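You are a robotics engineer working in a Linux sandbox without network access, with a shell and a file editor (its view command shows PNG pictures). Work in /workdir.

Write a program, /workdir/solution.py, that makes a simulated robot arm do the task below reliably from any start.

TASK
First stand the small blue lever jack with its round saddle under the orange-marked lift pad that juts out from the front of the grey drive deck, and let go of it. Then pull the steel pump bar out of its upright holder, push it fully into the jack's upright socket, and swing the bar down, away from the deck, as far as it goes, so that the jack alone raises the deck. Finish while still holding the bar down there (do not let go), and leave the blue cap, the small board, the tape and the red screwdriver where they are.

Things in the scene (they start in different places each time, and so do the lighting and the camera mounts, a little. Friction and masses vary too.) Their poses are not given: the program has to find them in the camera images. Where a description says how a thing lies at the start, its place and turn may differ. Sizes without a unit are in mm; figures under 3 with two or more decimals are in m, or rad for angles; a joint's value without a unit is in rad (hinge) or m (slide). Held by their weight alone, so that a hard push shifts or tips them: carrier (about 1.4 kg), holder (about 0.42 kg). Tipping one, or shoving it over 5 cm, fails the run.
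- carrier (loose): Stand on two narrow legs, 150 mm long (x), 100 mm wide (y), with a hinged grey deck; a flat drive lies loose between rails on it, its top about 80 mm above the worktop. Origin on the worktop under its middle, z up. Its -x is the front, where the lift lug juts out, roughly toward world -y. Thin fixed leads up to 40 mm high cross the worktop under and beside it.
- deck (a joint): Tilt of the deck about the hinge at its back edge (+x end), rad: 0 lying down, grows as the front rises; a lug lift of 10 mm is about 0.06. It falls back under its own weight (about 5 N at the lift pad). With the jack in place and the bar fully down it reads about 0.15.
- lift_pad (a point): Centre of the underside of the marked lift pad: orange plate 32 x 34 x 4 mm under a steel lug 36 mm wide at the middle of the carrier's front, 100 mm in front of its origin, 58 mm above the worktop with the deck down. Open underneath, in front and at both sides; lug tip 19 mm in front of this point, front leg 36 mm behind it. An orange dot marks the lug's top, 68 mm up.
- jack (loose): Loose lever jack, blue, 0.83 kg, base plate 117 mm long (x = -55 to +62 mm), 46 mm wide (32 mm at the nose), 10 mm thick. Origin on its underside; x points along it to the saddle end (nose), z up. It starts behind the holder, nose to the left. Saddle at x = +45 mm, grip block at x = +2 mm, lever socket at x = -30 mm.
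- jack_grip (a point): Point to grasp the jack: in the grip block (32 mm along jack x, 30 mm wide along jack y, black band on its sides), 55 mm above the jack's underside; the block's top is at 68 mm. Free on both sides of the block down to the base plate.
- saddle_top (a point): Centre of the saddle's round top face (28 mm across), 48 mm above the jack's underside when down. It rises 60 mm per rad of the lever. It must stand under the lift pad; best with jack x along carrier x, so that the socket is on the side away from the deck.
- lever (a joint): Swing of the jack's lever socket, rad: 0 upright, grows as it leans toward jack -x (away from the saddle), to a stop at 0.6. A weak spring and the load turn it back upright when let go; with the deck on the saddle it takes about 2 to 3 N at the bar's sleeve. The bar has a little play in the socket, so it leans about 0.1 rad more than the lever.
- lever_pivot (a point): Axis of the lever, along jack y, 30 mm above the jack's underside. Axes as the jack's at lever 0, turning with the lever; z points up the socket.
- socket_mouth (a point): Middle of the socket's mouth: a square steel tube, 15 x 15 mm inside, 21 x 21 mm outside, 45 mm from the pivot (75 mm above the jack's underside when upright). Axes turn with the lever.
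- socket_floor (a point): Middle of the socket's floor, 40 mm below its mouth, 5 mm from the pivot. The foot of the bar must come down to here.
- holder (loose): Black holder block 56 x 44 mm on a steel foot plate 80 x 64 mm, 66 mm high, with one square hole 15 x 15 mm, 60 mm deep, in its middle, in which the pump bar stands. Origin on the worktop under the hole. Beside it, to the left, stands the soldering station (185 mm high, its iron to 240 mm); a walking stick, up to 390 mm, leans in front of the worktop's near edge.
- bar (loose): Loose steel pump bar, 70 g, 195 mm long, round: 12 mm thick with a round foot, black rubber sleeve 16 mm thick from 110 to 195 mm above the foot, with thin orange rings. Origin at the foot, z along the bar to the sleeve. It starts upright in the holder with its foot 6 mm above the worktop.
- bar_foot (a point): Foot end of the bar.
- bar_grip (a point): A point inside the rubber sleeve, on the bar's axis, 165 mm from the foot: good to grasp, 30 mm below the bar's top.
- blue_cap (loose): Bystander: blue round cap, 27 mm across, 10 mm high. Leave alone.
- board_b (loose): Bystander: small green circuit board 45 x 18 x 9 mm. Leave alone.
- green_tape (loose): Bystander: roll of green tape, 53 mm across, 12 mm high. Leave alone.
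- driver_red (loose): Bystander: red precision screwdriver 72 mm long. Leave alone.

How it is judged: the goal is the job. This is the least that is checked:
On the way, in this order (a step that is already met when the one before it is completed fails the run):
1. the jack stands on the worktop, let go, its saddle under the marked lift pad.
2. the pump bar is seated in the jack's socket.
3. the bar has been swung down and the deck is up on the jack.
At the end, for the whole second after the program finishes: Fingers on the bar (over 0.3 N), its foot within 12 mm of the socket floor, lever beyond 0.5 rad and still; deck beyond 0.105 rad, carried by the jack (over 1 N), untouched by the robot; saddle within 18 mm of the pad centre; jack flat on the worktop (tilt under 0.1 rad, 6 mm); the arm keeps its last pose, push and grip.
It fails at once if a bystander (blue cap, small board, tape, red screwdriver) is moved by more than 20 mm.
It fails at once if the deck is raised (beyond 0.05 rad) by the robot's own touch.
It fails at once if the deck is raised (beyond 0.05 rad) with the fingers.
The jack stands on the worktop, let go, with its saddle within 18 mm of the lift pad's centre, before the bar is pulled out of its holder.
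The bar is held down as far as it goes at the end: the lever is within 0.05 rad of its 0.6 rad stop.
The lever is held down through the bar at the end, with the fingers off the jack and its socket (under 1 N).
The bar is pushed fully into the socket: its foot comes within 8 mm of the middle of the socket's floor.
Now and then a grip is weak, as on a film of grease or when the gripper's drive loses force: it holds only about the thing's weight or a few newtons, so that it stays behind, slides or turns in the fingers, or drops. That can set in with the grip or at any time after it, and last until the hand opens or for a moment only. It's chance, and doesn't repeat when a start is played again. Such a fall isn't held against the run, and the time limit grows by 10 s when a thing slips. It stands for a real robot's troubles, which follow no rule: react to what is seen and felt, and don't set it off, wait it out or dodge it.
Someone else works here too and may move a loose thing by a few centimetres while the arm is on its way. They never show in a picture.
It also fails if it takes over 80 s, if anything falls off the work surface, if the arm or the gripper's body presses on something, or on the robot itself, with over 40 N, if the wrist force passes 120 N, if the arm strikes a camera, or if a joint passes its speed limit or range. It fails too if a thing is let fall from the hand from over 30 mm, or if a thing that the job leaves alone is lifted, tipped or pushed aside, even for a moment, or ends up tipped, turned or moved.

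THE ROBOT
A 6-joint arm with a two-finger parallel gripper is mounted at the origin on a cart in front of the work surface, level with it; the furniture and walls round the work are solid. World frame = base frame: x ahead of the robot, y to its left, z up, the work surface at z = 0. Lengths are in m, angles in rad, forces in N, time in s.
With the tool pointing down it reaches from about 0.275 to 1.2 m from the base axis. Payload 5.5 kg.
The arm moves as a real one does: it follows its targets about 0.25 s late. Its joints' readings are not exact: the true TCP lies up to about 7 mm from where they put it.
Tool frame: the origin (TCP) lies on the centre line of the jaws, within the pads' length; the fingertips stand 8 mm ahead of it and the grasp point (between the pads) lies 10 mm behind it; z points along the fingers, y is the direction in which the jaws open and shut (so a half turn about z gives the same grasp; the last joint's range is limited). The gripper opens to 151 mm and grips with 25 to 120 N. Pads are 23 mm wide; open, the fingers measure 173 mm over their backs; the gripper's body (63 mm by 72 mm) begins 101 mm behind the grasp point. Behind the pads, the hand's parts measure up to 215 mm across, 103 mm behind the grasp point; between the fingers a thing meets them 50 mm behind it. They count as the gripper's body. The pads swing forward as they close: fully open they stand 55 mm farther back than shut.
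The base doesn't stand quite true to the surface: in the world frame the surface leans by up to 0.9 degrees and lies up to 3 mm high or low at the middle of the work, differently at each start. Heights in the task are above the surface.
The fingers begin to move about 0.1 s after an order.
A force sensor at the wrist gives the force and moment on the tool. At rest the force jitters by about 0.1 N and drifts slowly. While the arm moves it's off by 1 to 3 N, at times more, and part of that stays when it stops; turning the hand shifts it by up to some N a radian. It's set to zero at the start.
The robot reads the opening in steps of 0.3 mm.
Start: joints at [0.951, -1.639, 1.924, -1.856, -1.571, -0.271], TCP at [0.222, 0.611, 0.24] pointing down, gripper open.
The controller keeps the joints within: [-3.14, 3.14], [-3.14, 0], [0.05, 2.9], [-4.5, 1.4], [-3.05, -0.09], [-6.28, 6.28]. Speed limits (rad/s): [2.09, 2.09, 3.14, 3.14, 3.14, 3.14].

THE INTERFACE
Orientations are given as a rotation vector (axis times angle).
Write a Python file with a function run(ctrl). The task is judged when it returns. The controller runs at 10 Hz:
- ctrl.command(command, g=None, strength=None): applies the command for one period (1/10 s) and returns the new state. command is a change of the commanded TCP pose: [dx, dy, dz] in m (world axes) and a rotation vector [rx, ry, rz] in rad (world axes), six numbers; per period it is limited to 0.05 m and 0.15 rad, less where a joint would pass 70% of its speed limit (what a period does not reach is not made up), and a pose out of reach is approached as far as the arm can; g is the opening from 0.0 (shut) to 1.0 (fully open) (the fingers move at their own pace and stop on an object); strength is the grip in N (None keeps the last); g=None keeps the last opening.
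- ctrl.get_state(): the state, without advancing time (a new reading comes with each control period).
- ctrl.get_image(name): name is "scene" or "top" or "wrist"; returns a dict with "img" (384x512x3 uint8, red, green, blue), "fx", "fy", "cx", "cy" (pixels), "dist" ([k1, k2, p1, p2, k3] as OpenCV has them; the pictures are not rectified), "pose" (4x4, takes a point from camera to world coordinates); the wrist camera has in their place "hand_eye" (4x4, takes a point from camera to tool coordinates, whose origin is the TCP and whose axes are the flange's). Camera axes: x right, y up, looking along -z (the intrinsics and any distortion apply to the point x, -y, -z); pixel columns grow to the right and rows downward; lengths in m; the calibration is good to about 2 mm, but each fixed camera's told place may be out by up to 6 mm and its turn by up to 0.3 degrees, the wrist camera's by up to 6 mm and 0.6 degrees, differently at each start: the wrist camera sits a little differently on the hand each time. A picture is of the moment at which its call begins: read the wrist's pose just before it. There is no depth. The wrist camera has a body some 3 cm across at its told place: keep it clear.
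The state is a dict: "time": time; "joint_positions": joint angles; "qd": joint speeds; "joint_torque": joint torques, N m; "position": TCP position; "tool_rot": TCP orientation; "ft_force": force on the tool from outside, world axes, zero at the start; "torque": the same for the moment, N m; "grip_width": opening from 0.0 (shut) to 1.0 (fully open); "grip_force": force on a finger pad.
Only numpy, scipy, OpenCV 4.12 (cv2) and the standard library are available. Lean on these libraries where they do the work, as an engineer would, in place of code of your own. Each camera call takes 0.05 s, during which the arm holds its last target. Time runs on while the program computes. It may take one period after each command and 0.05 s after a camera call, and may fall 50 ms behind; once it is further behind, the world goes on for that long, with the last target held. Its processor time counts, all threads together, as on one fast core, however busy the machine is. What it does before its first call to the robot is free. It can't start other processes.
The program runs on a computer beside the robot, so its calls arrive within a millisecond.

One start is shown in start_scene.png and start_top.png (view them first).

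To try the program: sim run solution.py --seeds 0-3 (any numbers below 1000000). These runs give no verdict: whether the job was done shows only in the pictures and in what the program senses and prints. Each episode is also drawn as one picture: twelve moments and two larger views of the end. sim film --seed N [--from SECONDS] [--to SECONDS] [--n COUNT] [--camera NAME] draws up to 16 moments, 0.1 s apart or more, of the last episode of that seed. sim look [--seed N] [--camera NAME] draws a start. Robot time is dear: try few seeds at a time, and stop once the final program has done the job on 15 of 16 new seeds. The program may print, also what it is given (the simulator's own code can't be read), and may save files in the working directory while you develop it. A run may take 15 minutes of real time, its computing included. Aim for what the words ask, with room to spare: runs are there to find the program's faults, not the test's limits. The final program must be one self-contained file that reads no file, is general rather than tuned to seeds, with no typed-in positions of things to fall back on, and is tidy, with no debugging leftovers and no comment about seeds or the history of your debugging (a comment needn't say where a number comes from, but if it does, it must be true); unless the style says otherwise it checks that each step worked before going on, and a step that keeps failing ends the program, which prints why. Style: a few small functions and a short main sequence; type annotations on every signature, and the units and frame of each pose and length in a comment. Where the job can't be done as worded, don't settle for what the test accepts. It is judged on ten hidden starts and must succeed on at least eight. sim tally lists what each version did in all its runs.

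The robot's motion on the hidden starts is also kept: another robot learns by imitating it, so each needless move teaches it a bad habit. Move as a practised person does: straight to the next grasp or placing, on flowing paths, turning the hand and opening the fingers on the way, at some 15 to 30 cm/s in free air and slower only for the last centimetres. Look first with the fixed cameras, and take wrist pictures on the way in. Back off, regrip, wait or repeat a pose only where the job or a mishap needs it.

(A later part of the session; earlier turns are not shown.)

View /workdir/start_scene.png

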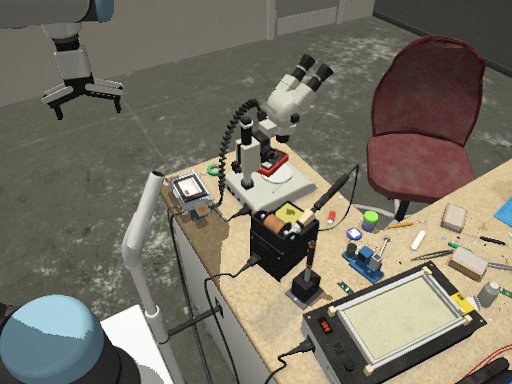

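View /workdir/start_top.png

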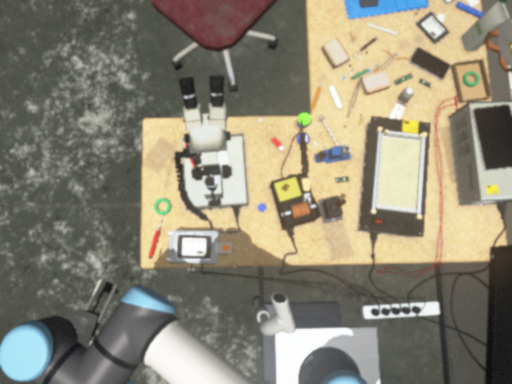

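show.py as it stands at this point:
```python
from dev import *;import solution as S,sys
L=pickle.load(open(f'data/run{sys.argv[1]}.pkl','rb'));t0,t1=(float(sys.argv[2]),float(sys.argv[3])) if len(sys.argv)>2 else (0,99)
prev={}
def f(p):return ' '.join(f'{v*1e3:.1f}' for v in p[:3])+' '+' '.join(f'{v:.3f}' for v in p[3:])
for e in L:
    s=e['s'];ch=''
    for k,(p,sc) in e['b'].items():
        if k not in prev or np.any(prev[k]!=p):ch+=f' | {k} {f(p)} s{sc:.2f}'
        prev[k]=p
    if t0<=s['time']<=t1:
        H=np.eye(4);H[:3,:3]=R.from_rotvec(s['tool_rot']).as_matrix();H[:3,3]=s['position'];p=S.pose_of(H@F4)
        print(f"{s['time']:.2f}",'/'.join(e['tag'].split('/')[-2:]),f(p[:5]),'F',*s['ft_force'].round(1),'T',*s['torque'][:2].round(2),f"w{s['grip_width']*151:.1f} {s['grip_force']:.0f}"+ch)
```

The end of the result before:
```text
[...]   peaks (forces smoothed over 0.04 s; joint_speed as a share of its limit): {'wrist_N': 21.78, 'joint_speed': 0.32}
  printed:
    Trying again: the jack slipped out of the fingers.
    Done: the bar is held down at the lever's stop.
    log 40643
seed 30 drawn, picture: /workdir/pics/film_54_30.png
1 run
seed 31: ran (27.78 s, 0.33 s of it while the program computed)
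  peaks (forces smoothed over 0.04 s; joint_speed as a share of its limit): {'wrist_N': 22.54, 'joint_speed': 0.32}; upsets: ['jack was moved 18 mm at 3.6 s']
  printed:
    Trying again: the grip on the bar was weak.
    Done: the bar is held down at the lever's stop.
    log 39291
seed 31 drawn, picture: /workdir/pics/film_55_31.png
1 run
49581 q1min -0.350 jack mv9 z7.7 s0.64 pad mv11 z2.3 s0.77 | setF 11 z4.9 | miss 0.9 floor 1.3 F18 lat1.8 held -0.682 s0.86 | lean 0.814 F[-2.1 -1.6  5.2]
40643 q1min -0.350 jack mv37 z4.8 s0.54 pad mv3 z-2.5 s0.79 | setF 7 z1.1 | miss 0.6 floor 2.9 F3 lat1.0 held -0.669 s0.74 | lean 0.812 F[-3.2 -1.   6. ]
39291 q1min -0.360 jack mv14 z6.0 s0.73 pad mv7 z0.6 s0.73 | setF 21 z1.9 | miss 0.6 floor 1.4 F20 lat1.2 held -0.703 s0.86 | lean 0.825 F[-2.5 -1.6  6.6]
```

```bash
cd /workdir && python3 show.py 49581 19 29 | cut -c1-230; echo; python3 show.py 40643 4.8 9.2| cut -c1-230;echo; python3 show.py 40643 18.5 25.5| cut -c1-230
```

```bash
cd /workdir && python3 show.py 39291 9.8 21| cut -c1-230
```

```text
19.06 insert_bar/feel_down 407.8 215.5 234.2 1.538 0.682 F 0.4 0.2 -0.2 T 2.14 -0.11 w12.3 80
19.16 insert_bar/feel_down 407.8 215.5 230.3 1.538 0.682 F 0.3 0.4 0.2 T 2.13 -0.09 w12.3 80
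19.26 insert_bar/feel_down 407.9 215.5 225.0 1.538 0.682 F 0.4 0.2 -0.3 T 2.16 -0.1 w12.3 80
19.36 insert_bar/feel_down 407.8 215.5 218.9 1.538 0.682 F -0.1 -0.4 -1.1 T 2.18 -0.1 w12.3 80
19.46 insert_bar/arrive 407.8 215.5 212.8 1.538 0.682 F 0.1 -0.3 -1.5 T 2.22 -0.1 w12.3 80
19.56 insert_bar/arrive 407.7 215.5 208.5 1.538 0.682 F -0.3 -0.5 -1.1 T 2.22 -0.1 w12.3 80
19.66 insert_bar/feel_down 407.7 215.5 206.1 1.538 0.682 F -0.1 -0.5 -0.7 T 2.19 -0.11 w12.3 80
19.76 insert_bar/feel_down 407.7 215.5 204.6 1.538 0.682 F -0.4 0.4 -0.4 T 2.18 -0.1 w12.3 80
19.86 insert_bar/feel_down 407.8 215.5 203.3 1.538 0.682 F -0.2 0.1 -0.7 T 2.17 -0.1 w12.3 80
19.96 insert_bar/feel_down 407.8 215.5 202.0 1.538 0.682 F 0.3 0.2 -1.0 T 2.16 -0.09 w12.3 80
20.06 insert_bar/feel_down 407.8 215.5 200.8 1.538 0.682 F 0.3 0.7 -0.8 T 2.16 -0.09 w12.3 80
20.16 insert_bar/feel_down 407.8 215.5 199.6 1.538 0.682 F 0.1 0.3 -0.6 T 2.17 -0.1 w12.3 80
20.26 insert_bar/feel_down 408.0 215.5 198.7 1.538 0.682 F -0.1 0.3 9.3 T -0.03 0.29 w12.3 81
20.36 insert_bar/feel_down 408.4 215.5 198.3 1.537 0.682 F -1.6 0.8 17.7 T -1.97 0.81 w12.3 82
20.51 swing/glide 408.3 215.4 198.5 1.537 0.681 F -1.0 0.9 10.3 T -0.31 0.42 w12.3 81 | held 0.4 -0.3 10.9 0.001 -0.682 -0.005 s0.68
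20.61 swing/glide 408.2 213.6 198.7 1.538 0.668 F -0.1 0.7 6.1 T 0.66 0.17 w12.3 81
20.71 swing/glide 407.8 209.1 198.5 1.537 0.636 F -0.8 0.5 2.8 T 1.31 -0.08 w12.3 80
20.86 swing/glide 407.3 199.4 197.7 1.536 0.570 F 0.0 1.0 -0.4 T 1.89 -0.1 w12.3 80 | held 0.4 -0.3 10.9 0.001 -0.682 -0.005 s0.70
20.96 swing/glide 407.1 192.3 196.5 1.536 0.523 F 0.1 1.9 0.1 T 2.03 -0.21 w12.3 80
21.06 swing/glide 406.7 183.9 194.7 1.536 0.470 F 1.6 1.3 1.6 T 1.74 -0.37 w12.3 80
21.21 swing/glide 406.1 171.5 191.2 1.535 0.390 F 0.9 1.6 -0.7 T 1.49 -0.44 w12.3 80 | held 0.4 -0.3 10.9 0.001 -0.682 -0.005 s0.74
21.31 swing/glide 405.9 163.9 188.5 1.535 0.340 F 0.6 2.8 1.6 T 1.7 -0.39 w12.3 80
21.41 swing/glide 405.6 155.7 185.1 1.535 0.285 F 0.4 1.5 2.9 T 1.25 -0.56 w12.3 81
21.56 swing/glide 405.1 143.9 179.4 1.535 0.205 F 0.9 2.2 3.5 T 0.88 -0.44 w12.3 81 | held 0.4 -0.3 10.9 0.000 -0.682 -0.005 s0.70
21.66 swing/glide 404.8 137.0 175.4 1.535 0.156 F 0.8 0.3 5.4 T 0.46 -0.33 w12.3 81
21.76 swing/glide 404.6 130.3 171.1 1.535 0.107 F 0.0 1.0 6.1 T 0.07 -0.23 w12.3 81
21.91 swing/glide 404.4 122.4 165.3 1.535 0.046 F 0.5 -0.0 1.6 T 0.45 -0.08 w15.9 2 | held 0.4 -0.3 11.0 0.000 -0.681 -0.005 s0.70
22.06 move/glide 404.4 117.8 161.7 1.536 0.010 F -0.2 0.4 0.9 T 0.44 -0.02 w15.9 2 | held 0.3 -0.3 11.0 0.000 -0.681 -0.006 s0.76
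22.16 move/glide 404.5 117.6 161.5 1.535 0.008 F -0.5 0.4 1.2 T 0.44 0.02 w15.9 2
22.26 move/glide 404.5 120.4 163.8 1.535 0.031 F -0.4 0.5 1.0 T 0.52 -0.03 w15.9 2
22.36 move/glide 404.4 125.6 167.6 1.535 0.072 F -0.0 1.1 2.2 T 0.54 -0.14 w15.9 2
22.46 move/glide 404.5 132.4 172.2 1.536 0.123 F 0.9 0.3 2.5 T 0.61 -0.23 w15.9 3
22.56 move/glide 404.7 140.1 177.0 1.536 0.180 F 1.2 1.6 2.8 T 0.76 -0.29 w15.9 3
22.66 move/glide 404.9 148.5 181.5 1.536 0.239 F 0.8 1.7 1.8 T 0.99 -0.34 w15.9 3
22.76 move/glide 405.2 157.4 185.6 1.536 0.299 F 1.1 1.3 1.2 T 1.26 -0.34 w15.9 3
22.86 move/glide 405.6 166.6 189.3 1.536 0.361 F 0.8 -0.6 0.4 T 1.28 -0.36 w15.9 3
22.96 move/glide 405.9 176.0 192.3 1.536 0.422 F 0.9 -0.5 -0.7 T 1.52 -0.28 w15.9 2
23.06 move/glide 406.4 184.8 194.7 1.536 0.477 F -0.5 0.7 -0.1 T 1.81 -0.22 w15.9 2
23.16 move/glide 406.9 192.2 196.4 1.536 0.525 F 0.7 0.9 -0.6 T 1.96 -0.15 w15.9 1
23.26 move/glide 407.3 198.4 197.7 1.537 0.565 F -0.5 0.8 0.1 T 1.87 -0.11 w15.9 1
23.36 move/glide 407.6 203.8 198.6 1.537 0.602 F 0.9 0.8 -1.3 T 1.98 -0.1 w15.9 1
23.46 raise_deck/arrive 407.9 208.5 199.3 1.537 0.635 F -0.0 0.5 -0.1 T 2.14 -0.11 w15.9 1
23.56 raise_deck/arrive 408.1 211.8 199.6 1.537 0.657 F -0.6 0.2 0.1 T 2.2 -0.1 w15.9 1
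23.66 raise_deck/arrive 408.2 213.6 199.9 1.537 0.669 F -0.2 0.4 -0.5 T 2.19 -0.1 w15.9 1
23.76 find_bar/let_go 408.3 214.5 200.0 1.537 0.675 F 0.1 -0.3 -0.7 T 2.16 -0.1 w15.9 1
23.86 find_bar/let_go 408.4 214.9 200.2 1.537 0.678 F -0.1 0.1 0.3 T 2.01 -0.08 w30.2 0
23.96 find_bar/let_go 408.4 215.1 200.2 1.537 0.680 F 0.1 -0.1 0.5 T 2.01 -0.09 w46.4 0
24.16 reach_bar/glide 408.4 215.4 200.1 1.537 0.680 F 0.0 0.1 0.3 T 2.0 -0.1 w50.0 0 | bar 411.7 223.6 207.9 1.533 0.010 0.020 s0.00
24.31 grip_bar/close 408.3 216.4 198.7 1.535 0.671 F -0.2 -0.4 0.2 T 1.98 -0.08 w50.0 0 | bar 411.6 223.7 207.9 1.533 0.010 0.020 s0.80
24.41 grip_bar/close 408.3 217.0 198.1 1.534 0.665 F -0.3 -0.4 0.4 T 1.97 -0.08 w35.8 0
24.51 grip_bar/close 408.2 217.3 197.7 1.534 0.663 F -0.4 -0.4 0.1 T 1.96 -0.07 w19.6 0
24.61 grip_bar/close 408.4 217.5 197.7 1.533 0.661 F -1.0 -0.2 6.3 T 0.77 0.33 w12.3 80
24.76 swing/glide 408.4 217.4 197.7 1.533 0.659 F -1.2 0.4 6.7 T 0.55 0.35 w12.3 80 | held -1.1 -0.1 11.8 0.000 -0.650 0.002 s0.68
24.86 swing/glide 408.3 215.7 197.7 1.533 0.646 F 0.5 0.5 4.1 T 1.01 0.02 w12.3 80
24.96 swing/glide 407.8 211.2 197.7 1.533 0.614 F 2.1 1.5 -0.6 T 1.99 -0.1 w12.3 80
25.11 swing/glide 407.2 201.5 197.3 1.532 0.548 F -1.6 0.1 0.1 T 1.84 -0.08 w12.3 80 | held -1.1 -0.1 11.7 -0.000 -0.651 0.002 s0.70
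25.21 swing/glide 406.8 194.4 196.3 1.532 0.501 F 0.4 1.4 -1.4 T 1.94 -0.28 w12.3 80
25.31 swing/glide 406.4 186.0 194.6 1.532 0.447 F 1.4 0.7 -0.8 T 1.62 -0.49 w12.3 80
25.46 swing/glide 405.8 173.6 191.3 1.531 0.367 F 0.4 0.4 -1.1 T 1.31 -0.45 w12.3 80 | held -1.2 -0.1 11.6 -0.000 -0.651 0.001 s0.72
25.56 swing/glide 405.5 166.0 188.8 1.531 0.317 F 1.4 1.4 2.1 T 1.59 -0.47 w12.3 80
25.66 swing/glide 405.2 157.8 185.5 1.531 0.262 F 0.6 2.9 2.9 T 1.1 -0.66 w12.3 80
25.81 swing/glide 404.7 146.0 179.9 1.531 0.181 F 0.2 2.2 2.2 T 0.68 -0.55 w12.3 80 | held -1.2 -0.1 11.6 -0.000 -0.651 0.001 s0.72
25.91 swing/glide 404.5 139.1 176.0 1.532 0.132 F -0.4 0.7 4.7 T 0.22 -0.54 w12.3 80
26.01 swing/glide 404.2 132.3 171.8 1.532 0.082 F 1.2 -0.1 4.0 T -0.24 -0.41 w12.3 80
26.16 swing/glide 404.1 124.0 166.1 1.532 0.020 F -1.4 -1.8 2.5 T -0.62 -0.02 w12.3 81 | held -1.2 -0.1 11.6 -0.000 -0.650 0.000 s0.75
26.26 raise_deck/swing 404.1 120.3 163.3 1.532 -0.010 F -0.7 -2.2 2.9 T -0.68 0.29 w12.3 80
26.36 raise_deck/swing 404.1 117.5 161.0 1.532 -0.033 F -0.5 -1.7 2.6 T -0.74 0.53 w12.3 80
26.46 raise_deck/swing 404.1 115.3 159.2 1.532 -0.051 F -1.6 -1.5 2.5 T -0.82 0.69 w12.3 80
26.56 raise_deck/swing 404.1 113.6 157.7 1.532 -0.066 F -2.1 -0.9 2.8 T -0.9 0.79 w12.3 80
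26.66 raise_deck/swing 404.1 112.0 156.3 1.532 -0.079 F -1.6 -1.3 2.5 T -0.98 0.85 w12.3 80
26.76 raise_deck/swing 404.0 110.5 154.9 1.532 -0.092 F -1.6 -1.5 3.2 T -1.11 0.89 w12.3 80
26.86 raise_deck/swing 404.0 109.1 153.6 1.532 -0.104 F -2.2 -1.6 2.2 T -1.2 0.94 w12.3 80
26.96 raise_deck/swing 404.0 107.6 152.2 1.532 -0.116 F -2.6 -1.5 3.3 T -1.32 0.95 w12.3 80
27.06 raise_deck/swing 403.9 106.3 150.8 1.532 -0.128 F -1.7 -2.1 2.5 T -1.42 0.98 w12.3 80
27.16 raise_deck/swing 403.9 104.9 149.4 1.532 -0.140 F -2.1 -2.2 3.5 T -1.15 1.0 w12.3 80
27.26 raise_deck/swing 403.9 103.6 148.1 1.533 -0.153 F -2.5 -1.2 4.8 T -0.99 1.01 w12.3 81
27.36 raise_deck/swing 403.9 102.5 146.8 1.532 -0.163 F -2.1 -1.6 5.2 T -0.91 1.07 w12.3 81

4.88 pick_jack/close 686.6 -37.6 65.4 1.591 -0.000 F -0.1 0.1 -0.4 T -0.03 -0.02 w60.1 0
4.97 pick_jack/close 686.6 -37.7 64.0 1.591 -0.000 F -0.1 0.6 -0.1 T -0.03 -0.01 w45.8 0
5.08 pick_jack/close 686.7 -37.7 63.4 1.591 -0.000 F -13.3 -0.3 10.1 T -0.13 3.88 w29.9 7
5.17 pick_jack/close 687.7 -38.0 64.3 1.591 0.001 F -5.1 1.8 19.2 T 0.67 1.88 w24.9 104
5.33 set_jack/glide 687.7 -37.9 64.4 1.591 0.001 F 1.6 -0.1 4.0 T -0.11 -0.94 w24.9 103 | held -0.3 -0.6 -59.2 -0.002 0.013 -0.006 s0.62
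5.42 set_jack/glide 686.2 -37.6 65.8 1.591 -0.000 F -1.2 0.1 -8.7 T 0.02 0.39 w24.6 103
5.58 set_jack/glide 686.1 -37.5 76.8 1.591 -0.000 F -1.1 -0.1 -6.0 T -0.02 0.17 w21.8 106
5.67 set_jack/glide 687.6 -37.9 90.1 1.591 0.000 F 0.9 0.2 1.4 T 0.0 -0.13 w8.4 0
5.78 find_jack/let_go 687.2 -37.9 107.3 1.591 -0.000 F -0.1 -1.1 -0.9 T -0.03 -0.03 w0.0 0
5.88 find_jack/let_go 687.6 -38.0 122.1 1.591 0.000 F -1.0 0.6 1.9 T -0.03 -0.03 w14.2 0
5.97 find_jack/let_go 687.3 -37.9 130.3 1.591 0.000 F 0.5 0.2 1.2 T -0.02 -0.0 w30.5 0
6.08 find_jack/let_go 687.1 -37.8 134.5 1.591 0.000 F -0.7 0.3 1.3 T -0.01 0.0 w46.4 0
6.22 pick_jack/glide 686.7 -37.8 137.0 1.591 0.000 F 0.5 -0.0 0.3 T -0.02 -0.1 w60.1 0 | jack 652.2 -37.4 4.7 1.639 0.017 -0.015 s0.69
6.38 pick_jack/glide 683.1 -37.7 135.2 1.596 0.000 F 0.6 -0.0 0.2 T -0.03 -0.11 w60.1 0 | jack 652.3 -37.4 4.9 1.639 0.017 -0.015 s0.55
6.47 pick_jack/glide 677.7 -37.7 131.1 1.604 0.000 F -0.2 1.6 0.6 T -0.03 -0.09 w60.1 0
6.62 pick_jack/glide 667.1 -37.6 119.3 1.619 0.000 F -1.1 0.3 -1.0 T -0.02 0.04 w60.1 0 | jack 651.7 -37.3 4.7 1.640 0.016 -0.016 s0.57
6.72 pick_jack/glide 661.8 -37.6 110.5 1.626 0.000 F -0.0 -0.8 0.0 T -0.03 0.04 w60.1 0
6.88 pick_jack/glide 656.5 -37.5 97.4 1.633 -0.000 F -0.6 -0.3 -0.4 T -0.02 0.02 w60.1 0 | jack 652.0 -37.5 4.6 1.640 0.017 -0.016 s0.61
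6.97 pick_jack/glide 654.7 -37.5 90.1 1.636 0.000 F -0.5 -0.1 -0.3 T -0.03 0.01 w60.1 0
7.12 pick_jack/glide 653.1 -37.5 79.6 1.638 -0.000 F -1.1 1.0 0.5 T -0.02 0.01 w60.1 0 | jack 652.4 -37.8 4.8 1.640 0.017 -0.015 s0.59
7.22 pick_jack/glide 652.7 -37.6 73.4 1.639 -0.000 F -0.4 0.6 -0.4 T -0.03 -0.01 w60.1 0
7.38 pick_jack/arrive 652.4 -37.7 66.8 1.640 -0.000 F -0.2 0.9 0.1 T -0.03 -0.0 w60.1 0 | jack 652.6 -38.0 4.8 1.640 0.018 -0.014 s0.54
7.47 pick_jack/close 652.4 -37.8 64.8 1.640 -0.000 F 0.2 -0.0 0.0 T -0.03 -0.0 w60.1 0
7.58 pick_jack/close 652.4 -37.8 63.7 1.640 -0.000 F 0.1 0.3 0.3 T -0.03 -0.01 w45.8 0
7.67 pick_jack/close 652.4 -37.8 63.2 1.640 0.000 F -13.9 -0.6 10.3 T -0.29 4.21 w29.9 7
7.78 pick_jack/close 653.4 -38.1 64.1 1.640 0.001 F -4.6 1.7 18.5 T 0.66 1.72 w24.9 104
7.92 set_jack/glide 653.3 -38.1 64.2 1.640 0.001 F 2.1 -0.3 3.2 T -0.22 -1.02 w24.9 103 | held -0.3 -0.6 -59.2 -0.001 0.018 -0.007 s0.55
8.03 set_jack/glide 651.8 -37.6 65.6 1.640 -0.001 F -0.9 0.3 -9.9 T -0.01 0.11 w24.6 104
8.18 set_jack/glide 651.7 -37.6 76.6 1.640 -0.001 F -0.2 -1.2 -8.6 T -0.09 -0.11 w24.6 104
8.28 set_jack/glide 651.7 -37.6 88.7 1.640 -0.001 F -0.6 -0.1 -10.8 T -0.07 -0.06 w24.6 104
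8.43 set_jack/glide 652.4 -37.8 115.6 1.640 -0.001 F 0.9 1.2 -8.3 T -0.1 -0.13 w24.6 104
8.53 set_jack/glide 652.4 -37.8 136.0 1.640 -0.001 F -0.4 0.9 -9.1 T -0.08 -0.05 w24.6 104
8.68 set_jack/glide 653.1 -38.0 170.9 1.640 -0.000 F 1.9 0.8 -8.3 T -0.1 -0.14 w24.6 104
8.78 set_jack/glide 652.9 -38.0 193.7 1.640 -0.001 F -1.6 0.3 -8.9 T -0.07 -0.06 w24.6 104
8.93 set_jack/glide 653.2 -37.9 230.1 1.640 -0.000 F 1.4 0.0 -8.5 T -0.15 -0.2 w24.6 104
9.03 set_jack/glide 651.5 -36.5 252.8 1.639 -0.000 F 1.8 -1.6 -9.0 T -0.48 -0.44 w24.6 104
9.18 set_jack/glide 642.1 -26.5 282.7 1.636 0.001 F 0.1 -1.4 -6.7 T -0.41 -0.4 w24.6 104

18.57 carry_bar/glide 428.9 -43.3 267.2 1.542 0.659 F 0.8 -2.7 -0.2 T 1.92 0.05 w12.3 80 | held 1.1 -0.4 13.0 -0.000 -0.668 -0.005 s0.73
18.68 carry_bar/glide 419.8 -25.2 268.1 1.543 0.661 F -0.4 -1.3 -0.1 T 1.94 0.01 w12.3 80
18.82 carry_bar/glide 411.5 7.2 268.7 1.544 0.663 F -1.2 -1.4 -2.2 T 2.05 -0.03 w12.3 80 | held 1.1 -0.4 13.0 -0.000 -0.668 -0.005 s0.84
18.93 carry_bar/glide 408.5 29.6 268.9 1.544 0.664 F 0.0 -1.8 -1.3 T 2.02 -0.02 w12.3 80
19.07 carry_bar/glide 406.4 64.9 269.2 1.545 0.665 F -0.8 -0.6 -1.9 T 2.11 -0.06 w12.3 80 | held 1.2 -0.4 13.0 -0.000 -0.669 -0.005 s0.90
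19.18 carry_bar/glide 405.7 87.2 269.2 1.545 0.666 F 0.3 0.5 -3.4 T 2.08 -0.09 w12.3 80
19.32 carry_bar/glide 405.1 119.8 269.1 1.545 0.667 F 0.6 0.6 -1.7 T 2.15 -0.08 w12.3 80 | held 1.2 -0.4 13.1 -0.000 -0.669 -0.005 s0.91
19.43 carry_bar/glide 404.8 139.2 268.7 1.545 0.667 F -0.5 0.3 -0.7 T 2.12 -0.08 w12.3 80
19.57 carry_bar/glide 404.5 165.4 267.9 1.545 0.668 F -0.3 0.0 -0.3 T 2.18 -0.07 w12.3 80 | held 1.2 -0.4 13.1 -0.000 -0.669 -0.005 s0.89
19.68 carry_bar/glide 404.2 179.5 267.1 1.545 0.668 F 0.4 1.7 -1.3 T 2.16 -0.1 w12.3 80
19.82 carry_bar/glide 404.0 196.8 265.7 1.545 0.668 F -0.0 -0.3 -1.3 T 2.2 -0.06 w15.9 1 | held 1.2 -0.4 13.2 -0.000 -0.669 -0.005 s0.90
19.98 carry_bar/glide 403.7 208.1 264.0 1.545 0.668 F -0.4 0.4 -0.7 T 2.16 -0.09 w15.9 1 | held 1.2 -0.3 13.3 0.000 -0.669 -0.005 s0.85
20.12 carry_bar/glide 403.6 214.5 260.8 1.544 0.669 F -0.9 0.6 -0.1 T 2.15 -0.08 w15.9 1 | held 1.2 -0.3 13.4 0.001 -0.670 -0.003 s0.84
20.27 carry_bar/glide 403.6 217.2 256.1 1.543 0.670 F -0.8 0.1 -0.3 T 2.12 -0.08 w15.9 1 | held 1.2 -0.3 13.4 0.002 -0.671 -0.003 s0.91
20.43 carry_bar/glide 403.6 218.2 250.4 1.541 0.670 F 0.1 0.0 -1.0 T 2.13 -0.08 w15.9 1 | held 1.2 -0.3 13.5 0.002 -0.672 -0.002 s0.88
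20.57 carry_bar/glide 403.6 218.4 244.7 1.540 0.671 F -1.1 0.2 -0.8 T 2.17 -0.07 w15.9 1 | held 1.2 -0.3 13.5 0.002 -0.672 -0.002 s0.87
20.73 insert_bar/arrive 403.5 218.5 241.2 1.540 0.672 F 0.2 -0.3 -1.0 T 2.16 -0.07 w15.9 1 | held 1.2 -0.3 13.5 0.002 -0.672 -0.001 s0.83
20.82 insert_bar/feel_down 403.6 218.5 240.1 1.539 0.672 F 0.3 -0.1 -0.6 T 2.13 -0.07 w15.9 1
20.93 insert_bar/feel_down 403.6 218.5 238.6 1.539 0.672 F 0.3 0.4 -1.1 T 2.12 -0.08 w15.9 1
21.02 insert_bar/feel_down 403.6 218.5 236.4 1.539 0.672 F 0.3 0.6 -1.0 T 2.13 -0.07 w15.9 1
21.12 insert_bar/feel_down 403.6 218.5 233.9 1.539 0.672 F 0.1 0.1 -0.5 T 2.13 -0.06 w15.9 1
21.23 insert_bar/feel_down 403.6 218.5 231.1 1.539 0.672 F -0.5 -0.2 -1.0 T 2.14 -0.07 w15.9 1
21.32 insert_bar/feel_down 403.6 218.5 228.3 1.539 0.672 F -0.2 -0.2 0.0 T 2.11 -0.07 w15.9 1
21.43 insert_bar/feel_down 403.7 218.5 224.5 1.539 0.672 F 0.1 -0.4 -0.8 T 2.11 -0.07 w15.9 1
21.52 insert_bar/feel_down 403.7 218.6 219.2 1.539 0.672 F -0.2 1.0 -1.1 T 2.12 -0.07 w15.9 1
21.62 insert_bar/feel_down 403.7 218.5 213.0 1.539 0.672 F -0.4 0.2 -1.0 T 2.14 -0.08 w15.9 1
21.73 insert_bar/arrive 403.6 218.5 207.0 1.539 0.672 F -0.0 0.8 -1.2 T 2.19 -0.07 w15.9 1
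21.82 insert_bar/arrive 403.5 218.5 202.6 1.539 0.672 F -0.1 0.1 -1.5 T 2.18 -0.07 w15.9 1
21.93 insert_bar/feel_down 403.5 218.5 200.3 1.539 0.672 F -0.3 -0.0 -1.2 T 2.15 -0.08 w15.9 1
22.02 insert_bar/feel_down 403.6 218.5 198.8 1.539 0.672 F -0.2 0.7 -0.6 T 2.14 -0.08 w15.9 1
22.12 insert_bar/feel_down 403.6 218.5 197.4 1.539 0.672 F -0.6 0.3 -0.6 T 2.14 -0.07 w15.9 1
22.23 insert_bar/feel_down 403.6 218.5 196.2 1.539 0.672 F -0.3 0.1 -0.5 T 2.14 -0.07 w15.9 1
22.32 insert_bar/feel_down 403.6 218.5 195.0 1.539 0.672 F -0.5 0.3 -0.9 T 2.14 -0.07 w15.9 1
22.43 insert_bar/feel_down 403.6 218.5 193.8 1.539 0.672 F -0.8 0.1 -0.7 T 2.14 -0.07 w15.9 1
22.52 insert_bar/feel_down 403.6 218.5 192.6 1.539 0.672 F -0.9 -0.2 2.7 T 1.3 -0.07 w15.9 2
22.62 insert_bar/feel_down 403.8 218.5 191.6 1.538 0.672 F -0.1 0.1 2.7 T 1.33 -0.04 w15.9 2
22.73 insert_bar/feel_down 403.8 218.5 190.4 1.538 0.672 F -0.6 0.2 2.8 T 1.32 -0.06 w15.9 2
22.82 insert_bar/feel_down 403.8 218.5 189.2 1.538 0.672 F -0.3 0.0 2.9 T 1.33 -0.06 w15.9 2
22.93 insert_bar/feel_down 403.8 218.5 188.0 1.538 0.672 F -0.8 0.1 3.5 T 1.33 -0.04 w15.9 2
23.02 insert_bar/feel_down 403.8 218.5 187.0 1.538 0.672 F -0.2 0.4 3.0 T 1.36 -0.04 w15.9 2
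23.18 find_bar/let_go 403.7 218.5 187.1 1.539 0.672 F -0.0 0.1 0.1 T 2.02 -0.09 w15.9 1 | held -2.2 -0.3 18.9 0.002 -0.669 0.000 s0.74
23.27 find_bar/let_go 403.6 218.5 187.5 1.539 0.672 F -0.2 0.1 0.2 T 1.97 -0.06 w30.2 0
23.38 find_bar/let_go 403.6 218.5 187.8 1.539 0.672 F -0.4 -0.1 0.1 T 1.98 -0.05 w46.4 0
23.57 reach_bar/glide 403.6 218.6 188.1 1.539 0.672 F -0.2 -0.1 -0.2 T 2.01 -0.06 w50.0 0 | bar 407.3 229.2 203.2 1.540 0.010 0.019 s0.00
23.73 reach_bar/glide 403.8 220.7 190.3 1.539 0.663 F -0.0 0.2 -0.3 T 1.94 -0.06 w50.0 0 | bar 407.2 229.6 203.3 1.540 0.013 0.019 s0.78
23.82 grip_bar/arrive 404.0 222.0 191.6 1.540 0.659 F -0.3 0.1 0.2 T 1.93 -0.06 w50.0 0
23.93 grip_bar/close 404.1 222.8 192.3 1.540 0.657 F -0.2 0.2 -0.3 T 1.94 -0.06 w50.0 0
24.02 grip_bar/close 404.1 223.2 192.7 1.540 0.656 F -0.5 -0.2 -0.6 T 1.94 -0.07 w35.8 0
24.12 grip_bar/close 404.1 223.4 192.9 1.540 0.655 F -0.7 -0.1 -0.4 T 1.94 -0.05 w19.6 0
24.23 grip_bar/close 404.2 223.6 193.2 1.540 0.655 F -1.3 0.4 3.5 T 1.2 0.31 w12.3 80
24.38 swing/glide 404.2 223.4 193.2 1.540 0.653 F -1.0 1.1 2.7 T 1.36 0.19 w12.3 80 | held -1.1 -0.2 11.6 0.000 -0.640 0.004 s0.72
24.48 swing/glide 404.0 221.7 193.2 1.540 0.641 F 0.7 1.7 0.9 T 1.64 -0.02 w12.3 80
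24.57 swing/glide 403.5 217.2 193.2 1.539 0.609 F -0.7 2.5 -0.9 T 2.11 -0.07 w12.3 80
24.73 swing/glide 402.8 207.6 192.9 1.537 0.543 F -0.4 -0.1 -1.0 T 1.8 -0.06 w12.3 80 | held -1.0 -0.2 11.7 -0.000 -0.639 0.004 s0.75
24.82 swing/glide 402.5 200.5 191.9 1.537 0.495 F -0.1 1.1 -0.0 T 2.01 -0.21 w12.3 80
24.93 swing/glide 402.1 192.2 190.3 1.537 0.442 F 1.3 1.3 -0.5 T 1.69 -0.37 w12.3 80
25.07 swing/glide 401.6 179.7 187.1 1.536 0.362 F -0.1 0.8 -1.6 T 1.38 -0.4 w12.3 80 | held -1.0 -0.2 11.8 -0.000 -0.640 0.004 s0.74
25.18 swing/glide 401.3 172.2 184.5 1.536 0.311 F -0.0 1.8 2.0 T 1.57 -0.36 w12.3 80
25.27 swing/glide 401.1 163.9 181.3 1.536 0.256 F 1.2 2.1 3.3 T 1.08 -0.52 w12.3 80
25.43 swing/glide 400.7 152.1 175.8 1.536 0.176 F -0.4 2.0 2.9 T 0.65 -0.39 w12.3 81 | held -1.0 -0.2 11.8 -0.000 -0.639 0.003 s0.74
```

```text
9.93 set_jack/glide 386.4 211.1 93.4 1.454 0.160 F 0.1 0.2 -7.8 T 0.99 -0.25 w24.3 104 | pad 397.1 295.3 -0.2 1.455 0.001 -0.001 s0.91
10.03 set_jack/glide 386.6 211.8 86.8 1.454 0.157 F 0.6 0.7 -7.4 T 0.9 -0.27 w24.3 104
10.18 set_jack/glide 386.8 215.5 78.8 1.454 0.143 F -0.4 0.5 -7.6 T 0.82 -0.24 w24.3 104 | pad 397.1 295.3 0.4 1.455 0.002 -0.001 s0.89
10.28 set_jack/glide 387.3 219.4 75.6 1.454 0.127 F 0.0 0.9 -7.6 T 0.74 -0.24 w24.3 104
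10.43 set_jack/glide 388.1 226.6 72.7 1.454 0.096 F 0.4 -0.4 -7.9 T 0.58 -0.23 w24.3 104 | pad 397.0 295.2 0.7 1.455 0.003 -0.001 s0.79
10.53 set_jack/glide 388.7 231.6 71.3 1.454 0.074 F 0.8 -0.5 -6.9 T 0.44 -0.22 w24.3 104
10.68 set_jack/glide 389.5 239.1 69.1 1.455 0.039 F -0.2 0.2 -8.7 T 0.26 -0.19 w24.3 104 | pad 396.9 294.9 0.6 1.456 0.005 0.000 s0.73
10.78 set_jack/arrive 390.0 243.0 67.5 1.455 0.019 F 0.1 0.9 -7.3 T 0.17 -0.18 w24.3 104
10.88 set_jack/arrive 390.3 245.7 66.1 1.455 0.006 F -0.2 0.2 -7.9 T 0.07 -0.17 w24.3 104
10.97 set_jack/arrive 390.5 247.1 65.4 1.455 -0.002 F -0.2 0.1 -8.0 T 0.0 -0.16 w24.3 104
11.07 set_jack/feel_down 390.6 247.9 65.0 1.456 -0.006 F 0.1 -0.1 -7.7 T -0.04 -0.16 w24.3 104
11.18 set_jack/feel_down 390.7 248.3 64.5 1.456 -0.007 F -0.2 -0.1 -7.4 T -0.06 -0.15 w24.3 104
11.28 set_jack/feel_down 390.7 248.4 63.8 1.456 -0.008 F 0.0 -0.1 -7.6 T -0.08 -0.15 w24.3 104
11.38 set_jack/feel_down 390.7 248.5 63.0 1.456 -0.009 F 0.3 -0.2 -7.4 T -0.08 -0.15 w24.3 104
11.47 set_jack/feel_down 390.7 248.6 62.0 1.456 -0.009 F 0.0 -1.0 -5.5 T -0.27 0.0 w24.3 104
11.57 set_jack/feel_down 391.4 248.7 61.7 1.456 -0.009 F -4.0 -1.1 11.5 T -0.31 1.52 w24.3 106
11.68 set_jack/feel_down 392.1 248.9 61.6 1.456 -0.010 F -6.4 -1.3 21.4 T -0.39 2.35 w24.3 108
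11.78 stand_jack/let_go 392.2 248.9 61.6 1.456 -0.010 F -2.4 -0.3 11.2 T -0.0 0.64 w24.3 106 | jack 392.5 249.4 1.9 1.456 -0.000 -0.001 s0.00
11.88 stand_jack/let_go 391.3 248.7 61.1 1.456 -0.009 F -0.1 0.1 0.1 T -0.05 -0.03 w38.6 0
11.97 stand_jack/let_go 391.4 248.7 61.4 1.456 -0.010 F -0.0 0.1 0.2 T -0.04 -0.04 w54.8 0
12.12 reach_bar/glide 391.3 248.7 61.8 1.456 -0.009 F -0.2 0.1 -0.5 T -0.05 -0.04 w60.1 0 | jack 391.2 249.4 2.2 1.450 0.000 -0.007 s0.67 | pad 396.7 294.6 0.5 1.457 0.007 0.001 s0.73 | bar 481.8 -63.1 173.2 1.450 0.000 0.000 s0.0
12.22 reach_bar/glide 391.2 248.7 64.8 1.456 -0.009 F -0.9 -0.3 -1.5 T -0.05 -0.04 w50.0 0
12.32 reach_bar/glide 391.2 248.7 72.6 1.456 -0.008 F -0.2 0.6 -1.7 T -0.05 -0.03 w50.0 0
12.43 reach_bar/glide 391.5 248.7 86.1 1.456 -0.006 F 0.1 0.7 -1.5 T -0.06 -0.03 w50.0 0
12.53 reach_bar/glide 392.0 248.8 105.7 1.456 -0.001 F -0.4 -0.2 -3.1 T -0.04 -0.05 w50.0 0
12.62 reach_bar/glide 392.6 248.9 130.0 1.456 0.010 F -0.2 1.0 -1.3 T -0.01 -0.06 w50.0 0
12.72 reach_bar/glide 393.0 248.9 156.9 1.456 0.026 F -0.4 1.1 -2.0 T 0.05 -0.05 w50.0 0
12.82 reach_bar/glide 393.5 248.1 184.9 1.456 0.050 F -2.5 0.4 -0.9 T 0.21 -0.02 w50.0 0
12.93 reach_bar/glide 395.3 243.2 211.6 1.456 0.085 F -2.9 0.0 0.6 T 0.38 0.01 w50.0 0
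13.03 reach_bar/glide 399.4 232.2 233.8 1.456 0.133 F -1.8 -0.4 1.4 T 0.51 -0.01 w50.0 0
13.12 reach_bar/glide 406.0 215.5 250.0 1.455 0.189 F -1.5 -0.4 1.7 T 0.65 -0.04 w50.0 0
13.22 reach_bar/glide 414.4 194.9 260.4 1.455 0.249 F -2.5 -0.5 0.5 T 0.8 -0.08 w50.0 0
13.32 reach_bar/glide 423.9 172.0 266.2 1.454 0.310 F -0.5 -0.1 -2.3 T 0.97 -0.12 w50.0 0
13.43 reach_bar/glide 434.1 147.9 268.6 1.453 0.371 F -1.6 1.2 -1.7 T 1.13 -0.15 w50.0 0
13.53 reach_bar/glide 444.6 123.0 268.8 1.452 0.430 F -0.1 0.1 -0.5 T 1.31 -0.17 w50.0 0
13.62 reach_bar/glide 454.9 97.8 267.2 1.451 0.488 F 0.0 0.6 -0.0 T 1.47 -0.19 w50.0 0
13.72 reach_bar/glide 464.9 72.3 264.0 1.451 0.544 F 1.2 -0.6 -1.7 T 1.61 -0.23 w50.0 0
13.88 reach_bar/glide 477.1 37.9 256.8 1.450 0.614 F 0.9 0.4 -0.6 T 1.79 -0.23 w50.0 0 | bar 485.6 -64.7 173.2 1.450 -0.000 -0.000 s0.51
13.97 reach_bar/glide 483.7 18.5 250.0 1.450 0.646 F -0.3 1.8 0.7 T 1.84 -0.3 w50.0 0
14.12 reach_bar/glide 488.9 -6.2 235.0 1.450 0.675 F 0.1 0.3 -0.6 T 1.93 -0.28 w50.0 0 | bar 485.3 -64.8 173.1 1.450 -0.000 -0.000 s0.68
14.22 reach_bar/glide 489.7 -18.8 224.2 1.450 0.683 F -0.8 -0.4 -1.0 T 1.96 -0.27 w50.0 0
14.38 reach_bar/glide 488.9 -34.2 208.4 1.451 0.689 F -0.6 0.4 0.1 T 2.0 -0.24 w50.0 0 | bar 485.4 -65.5 172.7 1.450 -0.001 -0.000 s0.74
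14.47 reach_bar/glide 488.2 -42.1 199.8 1.450 0.690 F -1.1 0.2 -0.5 T 2.0 -0.25 w50.0 0
14.62 reach_bar/glide 487.2 -51.5 189.2 1.450 0.691 F 0.3 1.5 -0.1 T 2.0 -0.23 w50.0 0 | bar 485.5 -67.1 172.0 1.450 -0.001 -0.001 s0.79
14.72 reach_bar/glide 486.7 -56.9 183.3 1.450 0.691 F -0.0 0.5 -0.3 T 2.01 -0.25 w50.0 0
14.88 reach_bar/glide 485.9 -64.2 175.0 1.450 0.692 F 0.5 -1.2 -0.2 T 2.01 -0.23 w50.0 0 | bar 485.6 -68.4 171.7 1.450 -0.002 -0.001 s0.77
15.03 grip_bar/arrive 485.3 -70.2 168.7 1.450 0.692 F 0.4 -0.0 -0.2 T 2.0 -0.24 w50.0 0
15.12 grip_bar/arrive 485.0 -72.5 166.3 1.450 0.692 F 0.4 -0.4 -0.9 T 2.01 -0.24 w50.0 0
15.22 grip_bar/close 484.9 -73.6 165.1 1.450 0.692 F -0.6 0.0 -0.6 T 1.99 -0.24 w50.0 0
15.32 grip_bar/close 484.9 -74.2 164.5 1.450 0.692 F -0.1 -0.0 0.2 T 2.01 -0.25 w35.8 0
15.43 grip_bar/close 484.9 -74.5 164.3 1.450 0.692 F 0.0 -0.0 -0.3 T 2.01 -0.24 w19.6 0
15.53 grip_bar/close 485.2 -74.8 164.5 1.450 0.692 F 0.2 0.6 3.4 T 1.35 -0.32 w12.3 80
15.68 carry_bar/glide 485.1 -74.8 164.6 1.450 0.692 F 0.8 0.2 0.1 T 2.0 -0.72 w12.3 80 | held 0.6 -0.4 10.7 -0.000 -0.708 -0.009 s0.59
15.78 carry_bar/glide 484.8 -74.7 167.3 1.451 0.692 F 0.7 -0.4 -1.8 T 2.25 -0.61 w12.3 80
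15.93 carry_bar/glide 484.9 -74.8 178.6 1.451 0.692 F -1.2 -0.6 -1.7 T 2.11 -0.26 w17.0 0 | held 0.6 -0.4 10.7 -0.000 -0.709 -0.009 s0.59
16.07 put_back/glide 485.3 -74.8 195.0 1.450 0.692 F 0.8 0.5 1.4 T 1.84 -0.23 w17.0 0 | held 0.7 -0.5 10.7 -0.000 -0.709 -0.010 s0.10
16.18 put_back/glide 485.4 -74.8 199.8 1.450 0.692 F -0.0 0.2 0.6 T 1.89 -0.23 w17.0 0
16.27 put_back/glide 485.2 -74.8 198.7 1.450 0.692 F -0.1 0.3 0.4 T 1.98 -0.23 w17.0 0
16.38 put_back/glide 485.0 -74.8 195.5 1.450 0.692 F -0.8 0.5 -0.6 T 2.01 -0.25 w17.0 0
16.48 put_back/glide 484.9 -74.8 191.9 1.450 0.692 F -0.1 0.0 -0.7 T 2.01 -0.24 w17.0 0
16.57 put_back/glide 484.9 -74.8 188.4 1.450 0.692 F -0.1 -0.0 -0.4 T 2.0 -0.23 w17.0 0
16.68 put_back/glide 484.9 -74.8 185.1 1.450 0.692 F 0.3 -0.6 -0.3 T 2.01 -0.24 w17.0 0
16.77 put_back/glide 484.9 -74.8 182.0 1.450 0.692 F 0.0 -0.4 -0.4 T 2.0 -0.24 w17.0 0
16.88 put_back/glide 484.9 -74.8 178.9 1.450 0.692 F -0.8 -0.2 -0.3 T 2.01 -0.24 w17.0 0
16.98 put_back/glide 484.9 -74.8 175.8 1.450 0.692 F -0.9 0.3 -0.0 T 2.0 -0.24 w17.0 0
17.07 put_back/glide 484.9 -74.8 172.8 1.450 0.692 F 0.1 0.5 -0.7 T 2.02 -0.25 w17.0 0
17.18 put_back/arrive 484.8 -74.8 170.3 1.450 0.692 F -0.6 -0.3 -0.9 T 2.03 -0.24 w17.0 0
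17.27 put_back/arrive 484.8 -74.8 168.6 1.451 0.692 F -0.7 -0.2 -0.4 T 2.02 -0.24 w17.0 0
17.38 put_back/feel_down 484.8 -74.8 167.7 1.450 0.692 F -0.4 -0.1 0.2 T 1.99 -0.25 w17.0 0
17.48 put_back/feel_down 484.9 -74.8 166.6 1.450 0.692 F -0.4 0.0 -0.2 T 2.0 -0.24 w17.0 0
17.57 put_back/feel_down 484.9 -74.8 165.1 1.450 0.692 F -0.6 -0.5 -0.2 T 2.0 -0.25 w17.0 0
17.68 seat_bar/let_go 484.9 -74.8 163.5 1.450 0.692 F -0.5 -0.2 -0.2 T 2.03 -0.24 w17.0 0
17.77 seat_bar/let_go 484.8 -74.8 162.2 1.450 0.692 F 0.0 -0.3 -0.1 T 2.01 -0.24 w31.3 0
17.88 seat_bar/let_go 484.8 -74.8 161.5 1.450 0.692 F 0.1 0.1 -0.3 T 2.0 -0.24 w47.2 0
17.98 reach_bar/glide 484.8 -74.8 161.3 1.450 0.692 F -0.3 0.1 -0.4 T 2.03 -0.25 w50.0 0
18.18 grip_bar/close 484.9 -74.8 162.9 1.450 0.692 F 0.0 0.3 -0.0 T 1.99 -0.24 w50.0 0 | bar 493.4 -65.7 172.2 1.450 -0.002 -0.001 s0.77
18.27 grip_bar/close 484.9 -74.8 163.4 1.450 0.692 F -0.3 0.3 -0.1 T 2.0 -0.25 w35.8 0
18.38 grip_bar/close 484.9 -74.8 163.8 1.450 0.692 F -0.3 0.4 -0.3 T 1.99 -0.24 w19.6 0
18.48 grip_bar/close 485.1 -74.8 164.1 1.450 0.692 F 0.3 0.5 1.7 T 1.63 -0.45 w12.3 80
18.62 carry_bar/glide 485.0 -74.8 164.4 1.450 0.692 F 1.0 0.3 -1.5 T 2.17 -0.71 w12.3 80 | held 3.0 -0.4 12.9 -0.000 -0.697 -0.006 s0.59
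18.73 carry_bar/glide 484.8 -74.8 167.2 1.451 0.692 F 1.1 0.7 -1.8 T 2.25 -0.62 w12.3 80
18.88 carry_bar/glide 484.9 -74.8 178.5 1.451 0.692 F 0.4 -0.7 -1.7 T 2.26 -0.33 w12.3 80 | held 3.0 -0.4 12.9 -0.000 -0.696 -0.007 s0.59
18.98 carry_bar/glide 484.9 -74.7 190.6 1.451 0.692 F 0.0 -0.1 -2.4 T 2.32 -0.27 w12.3 80
19.12 carry_bar/glide 485.2 -74.8 217.4 1.451 0.692 F 0.3 -1.4 -1.3 T 2.2 -0.37 w12.3 80 | held 3.0 -0.4 13.0 -0.000 -0.695 -0.007 s0.67
19.23 carry_bar/glide 481.3 -74.8 236.2 1.451 0.692 F 2.2 -1.7 -0.3 T 2.1 -0.53 w12.3 80
19.38 carry_bar/glide 462.8 -74.5 258.2 1.451 0.693 F 0.9 -1.8 -0.3 T 1.98 -0.41 w12.3 80 | held 3.0 -0.4 12.8 -0.000 -0.697 -0.007 s0.76
19.48 carry_bar/glide 445.2 -71.6 265.6 1.452 0.694 F 0.1 -1.8 0.1 T 1.85 -0.27 w12.3 80
19.62 carry_bar/glide 419.5 -56.2 270.1 1.454 0.695 F -0.8 -2.0 -1.3 T 1.98 -0.15 w12.3 80 | held 2.9 -0.4 12.7 0.000 -0.699 -0.006 s0.70
19.73 carry_bar/glide 407.9 -39.9 271.0 1.454 0.695 F -0.9 -1.1 -1.9 T 2.01 -0.17 w12.3 80
19.88 carry_bar/glide 396.8 -8.8 271.5 1.455 0.696 F -0.3 -1.4 -1.8 T 2.11 -0.19 w12.3 80 | held 2.9 -0.4 12.5 0.001 -0.701 -0.005 s0.87
19.98 carry_bar/glide 392.7 13.1 271.7 1.455 0.697 F -0.9 -0.2 -2.5 T 2.11 -0.23 w12.3 80
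20.12 carry_bar/glide 389.5 48.2 272.0 1.455 0.698 F 0.5 -0.8 -1.0 T 2.17 -0.24 w12.3 80 | held 2.8 -0.4 12.5 0.001 -0.702 -0.005 s0.89
20.23 carry_bar/glide 388.5 70.7 272.2 1.455 0.699 F -0.6 -1.7 0.2 T 2.16 -0.26 w12.3 80
20.38 carry_bar/glide 387.7 103.8 272.1 1.455 0.700 F 0.0 -0.2 -0.6 T 2.22 -0.27 w12.3 80 | held 2.8 -0.4 12.4 0.001 -0.703 -0.005 s0.89
20.48 carry_bar/glide 387.4 123.6 271.9 1.454 0.701 F -0.6 -0.3 0.0 T 2.19 -0.27 w12.3 80
20.62 carry_bar/glide 387.0 150.9 271.2 1.454 0.701 F -0.9 0.8 -0.1 T 2.25 -0.28 w12.3 80 | held 2.8 -0.4 12.4 0.001 -0.703 -0.005 s0.90
20.73 carry_bar/glide 386.7 165.8 270.5 1.454 0.702 F -0.0 -0.0 -0.4 T 2.22 -0.27 w12.3 80
20.88 carry_bar/glide 386.4 184.3 269.1 1.454 0.702 F -0.4 1.0 -1.4 T 2.27 -0.28 w12.3 80 | held 2.8 -0.4 12.4 0.001 -0.703 -0.005 s0.88
20.98 carry_bar/glide 386.3 193.4 268.0 1.454 0.703 F -0.4 0.9 -1.5 T 2.24 -0.27 w12.3 80
```

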